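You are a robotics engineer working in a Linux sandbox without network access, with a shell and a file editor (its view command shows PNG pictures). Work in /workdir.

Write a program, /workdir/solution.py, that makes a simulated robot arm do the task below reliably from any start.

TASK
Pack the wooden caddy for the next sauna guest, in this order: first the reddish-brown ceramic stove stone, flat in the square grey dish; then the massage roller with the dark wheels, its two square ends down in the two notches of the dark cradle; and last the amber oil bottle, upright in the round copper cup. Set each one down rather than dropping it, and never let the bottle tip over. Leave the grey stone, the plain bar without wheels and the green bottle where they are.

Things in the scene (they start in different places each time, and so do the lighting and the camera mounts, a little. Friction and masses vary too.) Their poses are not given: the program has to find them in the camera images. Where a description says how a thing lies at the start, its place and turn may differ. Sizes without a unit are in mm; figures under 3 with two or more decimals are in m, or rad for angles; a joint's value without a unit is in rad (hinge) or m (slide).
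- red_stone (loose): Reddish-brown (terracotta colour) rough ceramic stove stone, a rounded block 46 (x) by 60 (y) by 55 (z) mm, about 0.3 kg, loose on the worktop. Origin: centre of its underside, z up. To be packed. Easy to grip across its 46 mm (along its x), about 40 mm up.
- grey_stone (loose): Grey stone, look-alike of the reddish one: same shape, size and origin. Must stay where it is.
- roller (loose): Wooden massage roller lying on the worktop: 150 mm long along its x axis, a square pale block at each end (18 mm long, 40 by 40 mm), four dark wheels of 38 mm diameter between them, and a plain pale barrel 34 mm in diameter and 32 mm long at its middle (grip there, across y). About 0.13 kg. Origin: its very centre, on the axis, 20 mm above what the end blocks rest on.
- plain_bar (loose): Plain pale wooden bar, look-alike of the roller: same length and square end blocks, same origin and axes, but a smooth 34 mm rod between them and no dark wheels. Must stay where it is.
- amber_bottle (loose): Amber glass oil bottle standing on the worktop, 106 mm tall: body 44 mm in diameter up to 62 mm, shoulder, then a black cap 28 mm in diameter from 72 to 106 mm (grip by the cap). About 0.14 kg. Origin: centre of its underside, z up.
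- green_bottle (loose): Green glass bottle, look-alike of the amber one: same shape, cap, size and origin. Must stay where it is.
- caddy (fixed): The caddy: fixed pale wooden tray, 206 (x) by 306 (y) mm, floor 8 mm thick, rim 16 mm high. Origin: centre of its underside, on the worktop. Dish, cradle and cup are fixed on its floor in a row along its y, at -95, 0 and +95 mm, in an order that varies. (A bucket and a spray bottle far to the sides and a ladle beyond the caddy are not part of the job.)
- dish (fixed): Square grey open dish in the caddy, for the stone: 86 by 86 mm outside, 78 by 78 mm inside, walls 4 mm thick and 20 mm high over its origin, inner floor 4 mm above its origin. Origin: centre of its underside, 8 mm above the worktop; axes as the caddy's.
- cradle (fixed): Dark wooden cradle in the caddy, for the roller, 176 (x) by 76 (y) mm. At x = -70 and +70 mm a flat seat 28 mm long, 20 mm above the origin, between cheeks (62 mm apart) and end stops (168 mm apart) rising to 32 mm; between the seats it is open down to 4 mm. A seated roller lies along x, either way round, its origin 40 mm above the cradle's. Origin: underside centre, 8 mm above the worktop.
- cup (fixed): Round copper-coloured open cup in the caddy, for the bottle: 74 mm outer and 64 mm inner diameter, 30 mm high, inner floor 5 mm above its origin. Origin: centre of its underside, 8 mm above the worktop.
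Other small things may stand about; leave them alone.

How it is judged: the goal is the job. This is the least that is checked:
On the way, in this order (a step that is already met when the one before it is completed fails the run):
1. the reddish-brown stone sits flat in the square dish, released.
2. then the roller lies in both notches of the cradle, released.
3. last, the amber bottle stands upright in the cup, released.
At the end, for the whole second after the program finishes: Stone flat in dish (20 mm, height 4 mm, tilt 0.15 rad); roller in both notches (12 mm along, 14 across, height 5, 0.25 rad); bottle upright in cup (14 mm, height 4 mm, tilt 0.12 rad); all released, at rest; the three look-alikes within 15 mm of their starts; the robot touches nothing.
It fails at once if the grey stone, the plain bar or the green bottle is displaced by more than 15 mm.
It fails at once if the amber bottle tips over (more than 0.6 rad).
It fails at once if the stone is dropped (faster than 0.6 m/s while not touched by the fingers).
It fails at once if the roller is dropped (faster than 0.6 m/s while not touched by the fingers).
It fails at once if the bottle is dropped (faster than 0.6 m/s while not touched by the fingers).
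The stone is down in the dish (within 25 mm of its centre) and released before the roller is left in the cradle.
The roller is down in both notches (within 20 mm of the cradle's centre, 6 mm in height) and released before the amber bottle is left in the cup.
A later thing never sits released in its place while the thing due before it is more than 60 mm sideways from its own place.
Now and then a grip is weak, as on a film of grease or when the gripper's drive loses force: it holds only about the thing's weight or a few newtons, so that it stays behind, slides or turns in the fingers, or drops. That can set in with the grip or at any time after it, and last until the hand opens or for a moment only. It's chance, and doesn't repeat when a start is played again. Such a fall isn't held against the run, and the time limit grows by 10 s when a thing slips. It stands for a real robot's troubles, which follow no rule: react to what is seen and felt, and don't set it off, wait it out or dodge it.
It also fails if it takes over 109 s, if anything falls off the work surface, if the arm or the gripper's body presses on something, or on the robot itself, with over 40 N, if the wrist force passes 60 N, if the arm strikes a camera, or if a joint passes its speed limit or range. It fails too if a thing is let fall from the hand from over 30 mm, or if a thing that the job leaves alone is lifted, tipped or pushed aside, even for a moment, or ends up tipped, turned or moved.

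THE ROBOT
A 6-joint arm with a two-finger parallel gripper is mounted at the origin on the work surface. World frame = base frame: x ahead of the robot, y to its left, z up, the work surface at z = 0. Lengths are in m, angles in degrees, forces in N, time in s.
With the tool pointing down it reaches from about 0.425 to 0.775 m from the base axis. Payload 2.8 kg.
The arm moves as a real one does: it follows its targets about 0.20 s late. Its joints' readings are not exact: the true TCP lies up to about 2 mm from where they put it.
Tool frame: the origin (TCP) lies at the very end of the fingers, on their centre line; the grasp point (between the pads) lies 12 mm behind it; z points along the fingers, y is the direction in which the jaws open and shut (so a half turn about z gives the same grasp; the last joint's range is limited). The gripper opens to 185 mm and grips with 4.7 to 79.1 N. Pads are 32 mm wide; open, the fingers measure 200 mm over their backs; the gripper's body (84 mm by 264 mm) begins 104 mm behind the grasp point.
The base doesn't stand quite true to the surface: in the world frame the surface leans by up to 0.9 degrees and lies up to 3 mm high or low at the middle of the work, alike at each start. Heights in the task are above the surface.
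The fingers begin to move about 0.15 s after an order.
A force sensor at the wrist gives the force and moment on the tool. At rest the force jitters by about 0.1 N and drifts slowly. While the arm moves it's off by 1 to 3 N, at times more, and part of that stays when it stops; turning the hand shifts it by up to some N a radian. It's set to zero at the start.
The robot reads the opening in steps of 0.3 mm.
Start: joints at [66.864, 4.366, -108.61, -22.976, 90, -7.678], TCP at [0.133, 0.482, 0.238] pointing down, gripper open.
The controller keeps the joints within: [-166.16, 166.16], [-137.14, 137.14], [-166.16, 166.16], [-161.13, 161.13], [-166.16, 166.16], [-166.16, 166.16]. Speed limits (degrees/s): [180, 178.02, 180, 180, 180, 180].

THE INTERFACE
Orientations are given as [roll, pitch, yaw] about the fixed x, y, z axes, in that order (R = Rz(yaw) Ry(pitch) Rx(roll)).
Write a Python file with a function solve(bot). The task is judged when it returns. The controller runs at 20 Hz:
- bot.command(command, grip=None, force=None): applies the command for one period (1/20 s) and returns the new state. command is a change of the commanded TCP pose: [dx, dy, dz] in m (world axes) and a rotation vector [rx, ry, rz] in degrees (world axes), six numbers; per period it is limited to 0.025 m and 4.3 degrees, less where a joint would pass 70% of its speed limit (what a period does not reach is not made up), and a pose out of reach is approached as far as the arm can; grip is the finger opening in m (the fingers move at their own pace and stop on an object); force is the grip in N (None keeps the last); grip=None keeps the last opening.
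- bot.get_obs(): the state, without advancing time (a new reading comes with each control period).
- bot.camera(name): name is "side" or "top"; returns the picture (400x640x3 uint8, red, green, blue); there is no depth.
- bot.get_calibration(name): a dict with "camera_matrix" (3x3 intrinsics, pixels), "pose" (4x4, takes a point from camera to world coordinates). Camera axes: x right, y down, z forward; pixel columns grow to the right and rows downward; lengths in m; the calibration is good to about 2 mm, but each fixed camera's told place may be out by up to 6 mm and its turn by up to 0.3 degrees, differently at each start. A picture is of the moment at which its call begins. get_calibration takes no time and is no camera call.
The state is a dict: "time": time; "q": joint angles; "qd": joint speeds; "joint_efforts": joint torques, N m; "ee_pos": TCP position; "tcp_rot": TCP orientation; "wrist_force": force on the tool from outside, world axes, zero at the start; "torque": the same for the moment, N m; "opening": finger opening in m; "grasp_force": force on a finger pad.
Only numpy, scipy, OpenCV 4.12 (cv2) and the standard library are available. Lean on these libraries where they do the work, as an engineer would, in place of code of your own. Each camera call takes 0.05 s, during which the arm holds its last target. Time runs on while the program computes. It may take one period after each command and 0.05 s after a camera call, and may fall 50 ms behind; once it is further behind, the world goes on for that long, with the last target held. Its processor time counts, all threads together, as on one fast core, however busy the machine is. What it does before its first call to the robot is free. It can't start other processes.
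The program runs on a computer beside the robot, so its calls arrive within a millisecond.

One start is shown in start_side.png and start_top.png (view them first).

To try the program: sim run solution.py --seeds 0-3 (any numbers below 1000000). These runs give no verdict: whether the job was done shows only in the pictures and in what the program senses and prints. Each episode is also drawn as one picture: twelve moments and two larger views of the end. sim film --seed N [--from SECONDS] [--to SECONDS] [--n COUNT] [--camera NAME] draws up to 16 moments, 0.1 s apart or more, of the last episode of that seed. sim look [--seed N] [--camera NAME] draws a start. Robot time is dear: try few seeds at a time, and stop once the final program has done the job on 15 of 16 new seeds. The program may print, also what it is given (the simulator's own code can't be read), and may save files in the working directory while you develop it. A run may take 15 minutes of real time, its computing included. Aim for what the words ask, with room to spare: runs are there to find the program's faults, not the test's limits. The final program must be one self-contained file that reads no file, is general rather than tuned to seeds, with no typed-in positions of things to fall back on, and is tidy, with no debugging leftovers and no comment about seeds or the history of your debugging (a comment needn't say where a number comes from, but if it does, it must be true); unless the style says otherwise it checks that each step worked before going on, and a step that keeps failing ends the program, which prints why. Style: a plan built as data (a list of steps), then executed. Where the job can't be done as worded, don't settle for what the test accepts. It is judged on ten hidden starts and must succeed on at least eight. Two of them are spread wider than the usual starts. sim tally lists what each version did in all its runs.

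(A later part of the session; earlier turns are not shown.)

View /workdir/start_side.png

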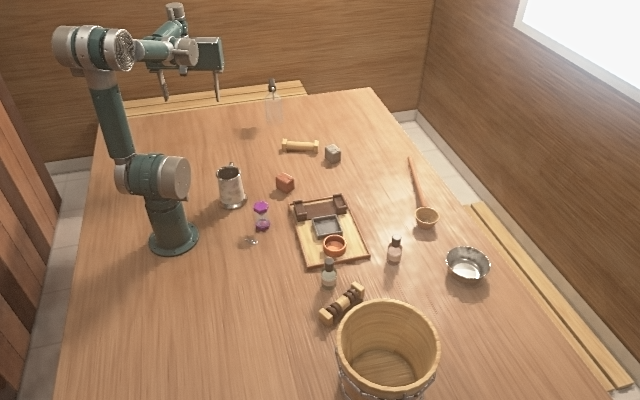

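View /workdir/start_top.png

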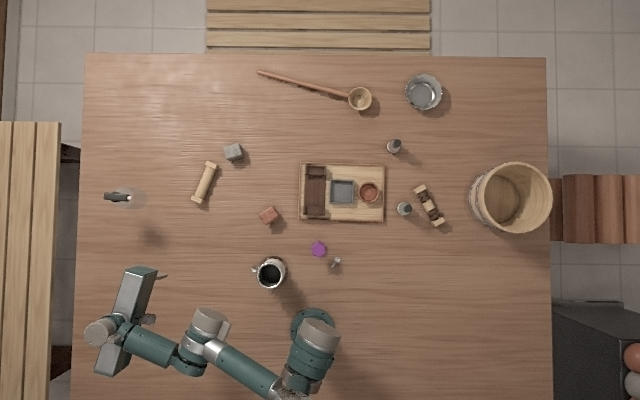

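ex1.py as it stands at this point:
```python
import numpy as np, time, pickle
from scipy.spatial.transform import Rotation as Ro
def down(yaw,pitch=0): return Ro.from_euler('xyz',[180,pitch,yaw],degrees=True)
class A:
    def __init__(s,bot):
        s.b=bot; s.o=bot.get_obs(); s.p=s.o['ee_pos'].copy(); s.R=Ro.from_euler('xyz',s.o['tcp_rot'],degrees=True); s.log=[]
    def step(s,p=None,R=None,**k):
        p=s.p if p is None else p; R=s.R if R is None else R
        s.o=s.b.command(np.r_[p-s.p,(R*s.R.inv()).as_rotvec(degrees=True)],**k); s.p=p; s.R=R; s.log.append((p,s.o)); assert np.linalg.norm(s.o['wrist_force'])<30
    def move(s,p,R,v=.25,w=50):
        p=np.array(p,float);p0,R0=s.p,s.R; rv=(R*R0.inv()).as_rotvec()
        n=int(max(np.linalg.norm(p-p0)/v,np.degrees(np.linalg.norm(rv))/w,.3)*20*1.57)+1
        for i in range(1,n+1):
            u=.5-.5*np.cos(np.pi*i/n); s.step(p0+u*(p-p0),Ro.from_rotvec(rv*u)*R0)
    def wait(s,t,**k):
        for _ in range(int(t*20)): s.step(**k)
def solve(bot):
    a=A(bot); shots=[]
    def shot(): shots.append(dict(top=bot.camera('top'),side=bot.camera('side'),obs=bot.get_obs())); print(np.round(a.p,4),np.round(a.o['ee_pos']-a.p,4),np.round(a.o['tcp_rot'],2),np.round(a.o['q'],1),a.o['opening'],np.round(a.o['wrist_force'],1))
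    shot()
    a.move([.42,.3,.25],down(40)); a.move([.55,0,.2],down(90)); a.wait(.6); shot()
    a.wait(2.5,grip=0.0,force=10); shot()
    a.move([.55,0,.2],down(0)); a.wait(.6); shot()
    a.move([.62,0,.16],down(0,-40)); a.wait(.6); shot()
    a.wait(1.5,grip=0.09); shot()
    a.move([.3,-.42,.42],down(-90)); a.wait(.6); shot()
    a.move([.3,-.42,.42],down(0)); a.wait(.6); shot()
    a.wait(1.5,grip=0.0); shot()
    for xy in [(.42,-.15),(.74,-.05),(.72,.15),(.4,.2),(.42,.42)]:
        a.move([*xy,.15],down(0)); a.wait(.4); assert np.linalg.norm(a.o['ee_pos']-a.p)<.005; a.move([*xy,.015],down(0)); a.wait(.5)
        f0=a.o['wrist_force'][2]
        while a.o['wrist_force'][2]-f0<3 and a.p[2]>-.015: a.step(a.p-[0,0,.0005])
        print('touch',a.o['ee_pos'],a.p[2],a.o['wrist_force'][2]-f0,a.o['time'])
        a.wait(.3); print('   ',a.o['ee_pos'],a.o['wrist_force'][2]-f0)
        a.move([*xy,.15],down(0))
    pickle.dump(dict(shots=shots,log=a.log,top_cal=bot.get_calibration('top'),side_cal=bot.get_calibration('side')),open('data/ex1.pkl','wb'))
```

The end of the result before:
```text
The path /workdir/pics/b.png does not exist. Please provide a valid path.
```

```bash
cd /workdir; python3 - <<'E'
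import pickle,glob,cv2,numpy as np
d=pickle.load(open(sorted(glob.glob('data/g_*'))[2],'rb'))
im=cv2.resize(d['top'][0][...,::-1],None,fx=2,fy=2);c=d['top_cal']
for xy in [(.42,-.24),(.72,-.05),(.72,.15),(.38,.22),(.38,.42),(.62,-.42)]:
    p=c['camera_matrix']@(np.linalg.inv(c['pose'])@[*xy,0,1])[:3]; cv2.circle(im,tuple((p[:2]/p[2]*2).astype(int)),12,(0,255,0),2)
cv2.imwrite('pics/a.png',im)
E
```

View /workdir/pics/a.png

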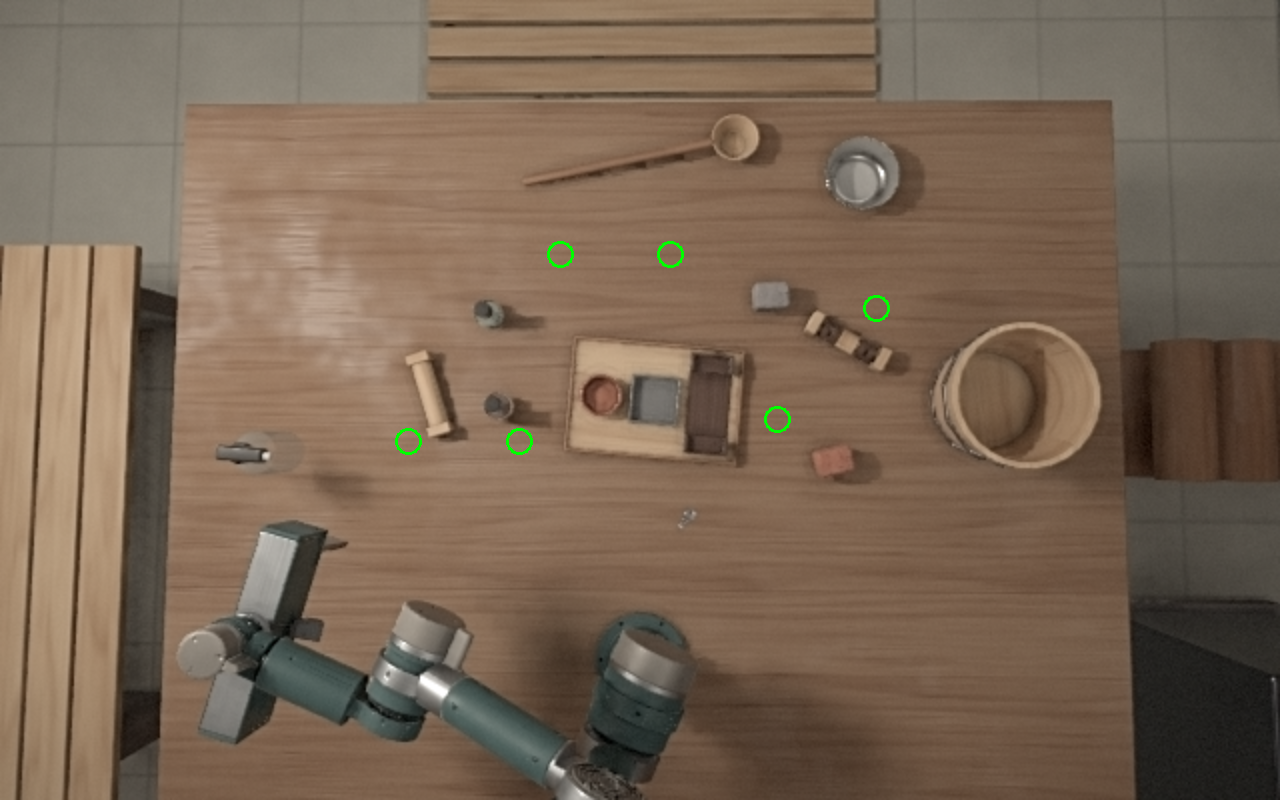

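```bash
cd /workdir; python3 - <<'E'
s=open('ex1.py').read()
s=s.replace("[(.42,-.15),(.74,-.05),(.72,.15),(.4,.2),(.42,.42)]","[(.28,-.38),(.42,-.24),(.72,-.05),(.72,.15),(.6,.42),(.3,.36)]")
s=s.replace("[0,0,.0005]","[0,0,.0002]").replace("[*xy,.015]","[*xy,.011]").replace("f0<3","f0<2").replace("a.wait(.3); print('   ',a.o['ee_pos'],a.o['wrist_force'][2]-f0)","")
s=s.replace("    for xy in","    pickle.dump(dict(shots=shots,log=a.log,top_cal=bot.get_calibration('top'),side_cal=bot.get_calibration('side')),open('data/ex1.pkl','wb'))\n    for xy in")
open('ex1.py','w').write(s)
E
sim run ex1.py --seeds 2; python3 - <<'E'
import pickle,cv2,numpy as np
d=pickle.load(open('data/ex1.pkl','rb'))
S=d['shots']
cv2.imwrite('pics/a.png',np.vstack([np.hstack([cv2.resize(S[i][n][20:260,160:480,::-1],None,fx=2.5,fy=2.5,interpolation=cv2.INTER_CUBIC) for n in('top','side')]) for i in (1,3,5)]))
cv2.imwrite('pics/b.png',np.vstack([np.hstack([S[i][n][...,::-1] for n in('top','side')]) for i in (6,7,8)]))
E
```

View /workdir/pics/a.png

View /workdir/pics/b.png

```text
seed 2: ran (68.6 s)
  peaks (forces smoothed over 0.04 s; joint_speed as a share of its limit): {'wrist_N': 14.2, 'joint_speed': 0.67}
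  printed:
    [0.1331 0.4815 0.2377] [0. 0. 0.] [-1.7999e+02  1.1000e-01  7.4540e+01] [  66.9    4.4 -108.7  -22.9   90.    -7.7] 0.184704 [0. 0. 0.]
    [0.55 0.   0.2 ] [0.     0.0006 0.0008] [-1.800e+02 -1.100e-01  9.002e+01] [  -7.    14.5 -104.7  -29.2   90.1  -97. ] 0.184704 [ 0.1  0.4 -0. ]
    [0.55 0.   0.2 ] [0.0002 0.0004 0.0008] [ 1.7999e+02 -1.1000e-01  9.0000e+01] [  -7.    14.6 -104.6  -29.2   90.1  -97. ] 0.000624 [0.2 0.3 0.1]
    [0.55 0.   0.2 ] [ 0.0006 -0.0001  0.0009] [-1.8e+02 -1.4e-01 -5.0e-02] [  -7.    14.6 -104.7  -29.4   90.    -6.9] 0.000624 [-1.6 -0.7 -0. ]
    [0.62 0.   0.16] [-0.0002  0.0006  0.001 ] [ 1.7995e+02 -4.0080e+01  3.0000e-02] [  -8.6   46.  -132.  -127.8   95.5   -6.7] 0.000624 [-1.6 -0.7 -0.2]
    [0.62 0.   0.16] [0.0002 0.0004 0.0008] [179.99 -40.11  -0.  ] [  -8.7   46.1 -131.9 -127.8   95.6   -6.7] 0.08985599999999999 [-1.7 -0.7 -0.3]
    [ 0.3  -0.42  0.42] [0.0002 0.0006 0.0007] [ 1.7999e+02 -1.0000e-01 -8.9990e+01] [-61.8   4.9 -69.6  15.4  89.9  28.2] 0.08985599999999999 [-2.5  0.9  0. ]
    [ 0.3  -0.42  0.42] [0.0002 0.0003 0.0008] [ 1.7998e+02 -1.0000e-01 -1.0000e-02] [-61.9   5.  -69.6  15.4  90.1 -61.9] 0.08985599999999999 [-1.5 -0.9  0. ]
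    [ 0.3  -0.42  0.42] [0.0002 0.0003 0.0007] [ 1.7999e+02 -1.1000e-01  0.0000e+00] [-61.9   5.  -69.6  15.4  90.1 -61.9] 0.000624 [-1.4 -0.9  0.1]
    touch [ 0.28043737 -0.37945323  0.00284167] 0.0012000000000000075 8.302666526900992 30.35
    touch [ 0.42029662 -0.23946502  0.00339876] 0.0018000000000000078 5.239721001060106 36.65
    touch [ 0.72026604 -0.04928677  0.00527565] 0.0036000000000000086 4.683512691262988 43.5
    touch [0.72016341 0.15069319 0.00359526] 0.002000000000000008 2.70631517899476 49.8
    touch [ 6.00051861e-01  4.20739182e-01 -1.46602277e-04] -0.001799999999999993 4.5380835321162785 57.65
    touch [ 0.3001901   0.36046122 -0.00305938] -0.004599999999999993 2.1438378228518675 66.3
seed 2 drawn, picture: /workdir/pics/film_19_2.png
1 run
```

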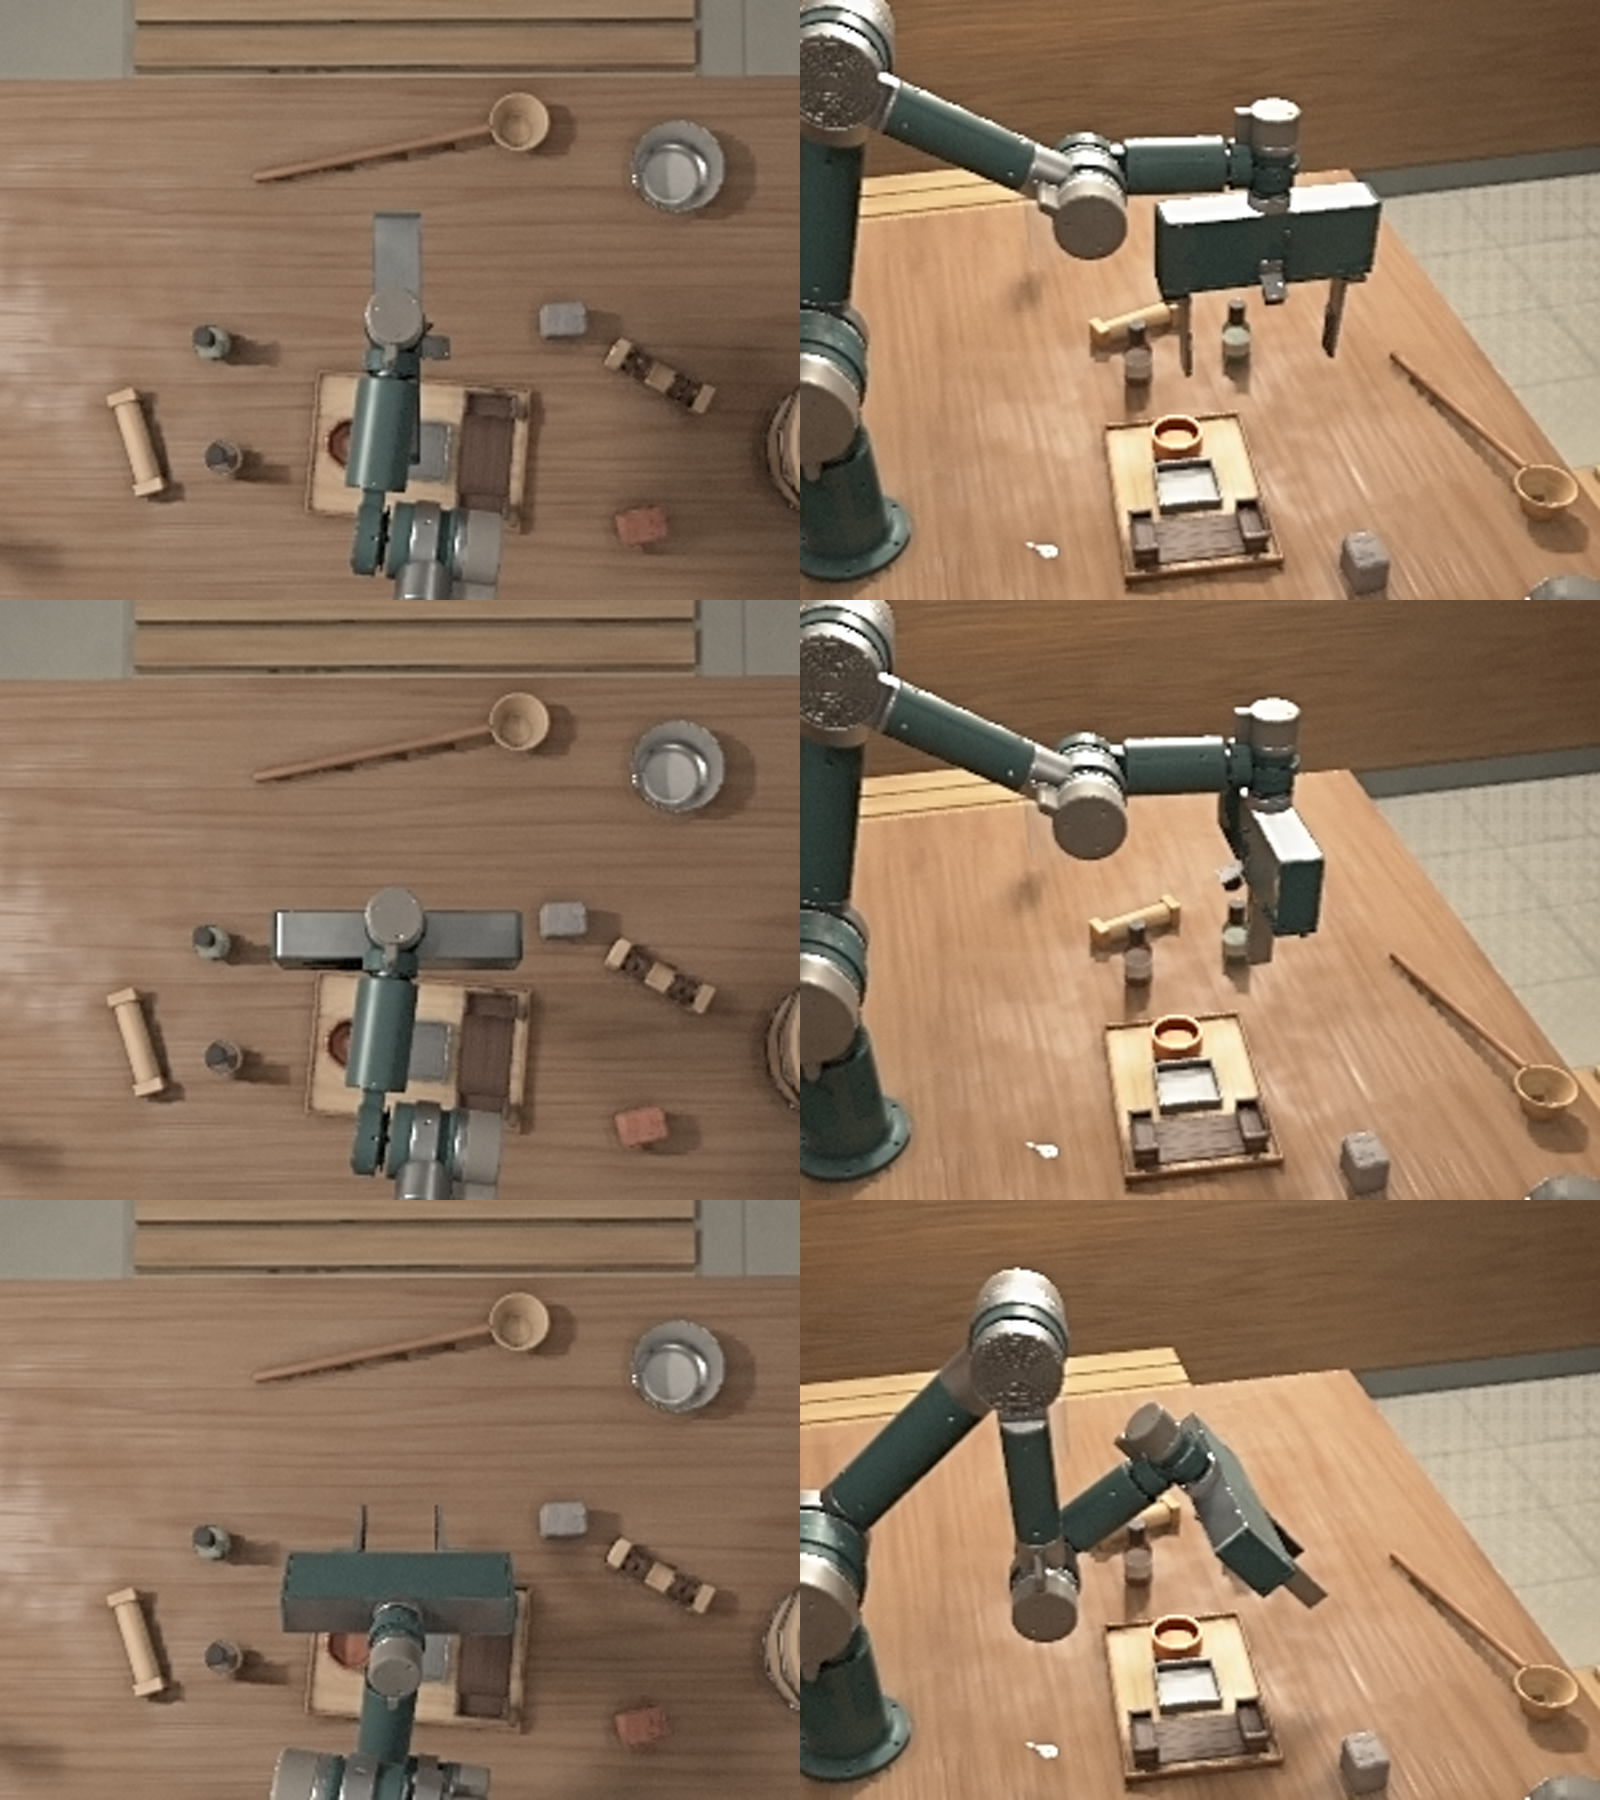

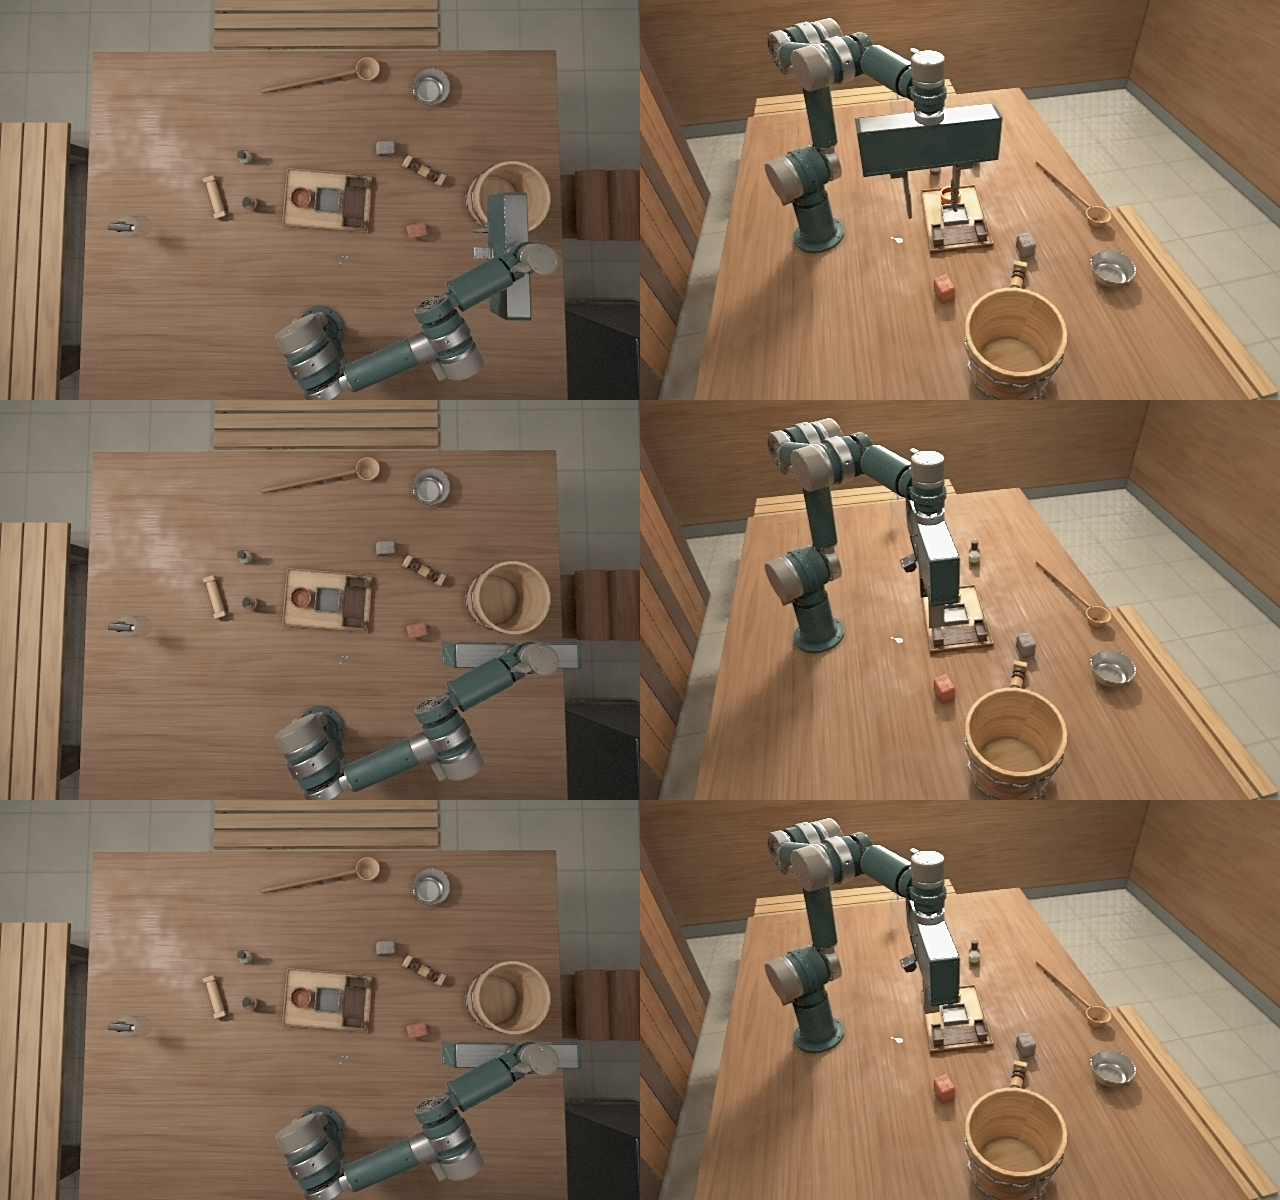

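```bash
cd /workdir; cat > meas.py <<'E'
import pickle,glob,cv2,numpy as np
from scipy.spatial.transform import Rotation as Ro
P=np.array([[.28,-.38,2.84],[.42,-.24,3.4],[.72,-.05,5.28],[.72,.15,3.6],[.6,.42,-.15],[.3,.36,-3.06]])
A=np.c_[np.ones(6),P[:,:2]];c=np.linalg.lstsq(A,P[:,2])[0];print(c,A@c-P[:,2])
def ray(c,uv):
    d=c['pose'][:3,:3]@np.linalg.solve(c['camera_matrix'],[*uv,1]);return c['pose'][:3,3],d/np.linalg.norm(d)
def tri(*cu):
    M=0;b=0
    for c,u in cu:
        o,d=ray(c,u);Q=np.eye(3)-np.outer(d,d);M=M+Q;b=b+Q@o
    return np.linalg.solve(M,b)
d=pickle.load(open('data/ex1.pkl','rb'));T,S=d['top_cal'],d['side_cal']
print('bucket',tri((T,(515,197.5)),(S,(376,328))))
g=pickle.load(open(sorted(glob.glob('data/g_*'))[0],'rb'))
f=lambda x,y:(160+x/2.5,100+y/2.5); h=lambda x,y:(190+x*1.0135/2.5,110+y*1.0135/2.5)
print('mug',tri((g['top_cal'],f(272,435)),(g['side_cal'],h(99,143))))
print('hourglass',tri((g['top_cal'],f(394,372)),(g['side_cal'],h(181,222))))
print('spray',tri((T,(115,227)),(S,(256,82))))
def proj(c,p):
    q=(p-c['pose'][:3,3])@c['pose'][:3,:3]@c['camera_matrix'].T;return q[:,:2]/q[:,2:]
rows=[]
for i in (1,3,6,7):
  row=[]
  for n,c in(('top',T),('side',S)):
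    s=d['shots'][i];o=s['obs'];R=Ro.from_euler('xyz',o['tcp_rot'],degrees=True)
    V=np.array([[x,y,z] for x in(-.026,.026) for y in(-.132,.132) for z in(-.116,-.226)]+[[0,0,0],[-.06,0,-.116]])
    uv=proj(c,R.apply(V)+o['ee_pos']);m=uv.mean(0).astype(int)-80;m=np.minimum(m,[480,240])
    im=cv2.resize(s[n][m[1]:m[1]+160,m[0]:m[0]+160,::-1],None,fx=5,fy=5,interpolation=cv2.INTER_CUBIC)
    for u in uv: cv2.circle(im,tuple(((u-m+.5)*5).astype(int)),3,(0,255,0),-1)
    row.append(im[100:700])
  rows.append(np.hstack(row))
cv2.imwrite('pics/a.png',np.vstack(rows[:2]+rows[3:]))
E
python3 meas.py
```

View /workdir/pics/a.png

```text
[-3.58299255 11.70903753 -8.41353391] [ 0.05268085 -0.04594864 -0.01180883 -0.01451561  0.05874573 -0.03915349]
bucket [ 0.45397978 -0.60495821  0.2064503 ]
mug [0.2066178  0.14499495 0.11584512]
hourglass [ 0.28978436 -0.01566958  0.0852601 ]
spray [0.361091   0.64653735 0.19493769]
```

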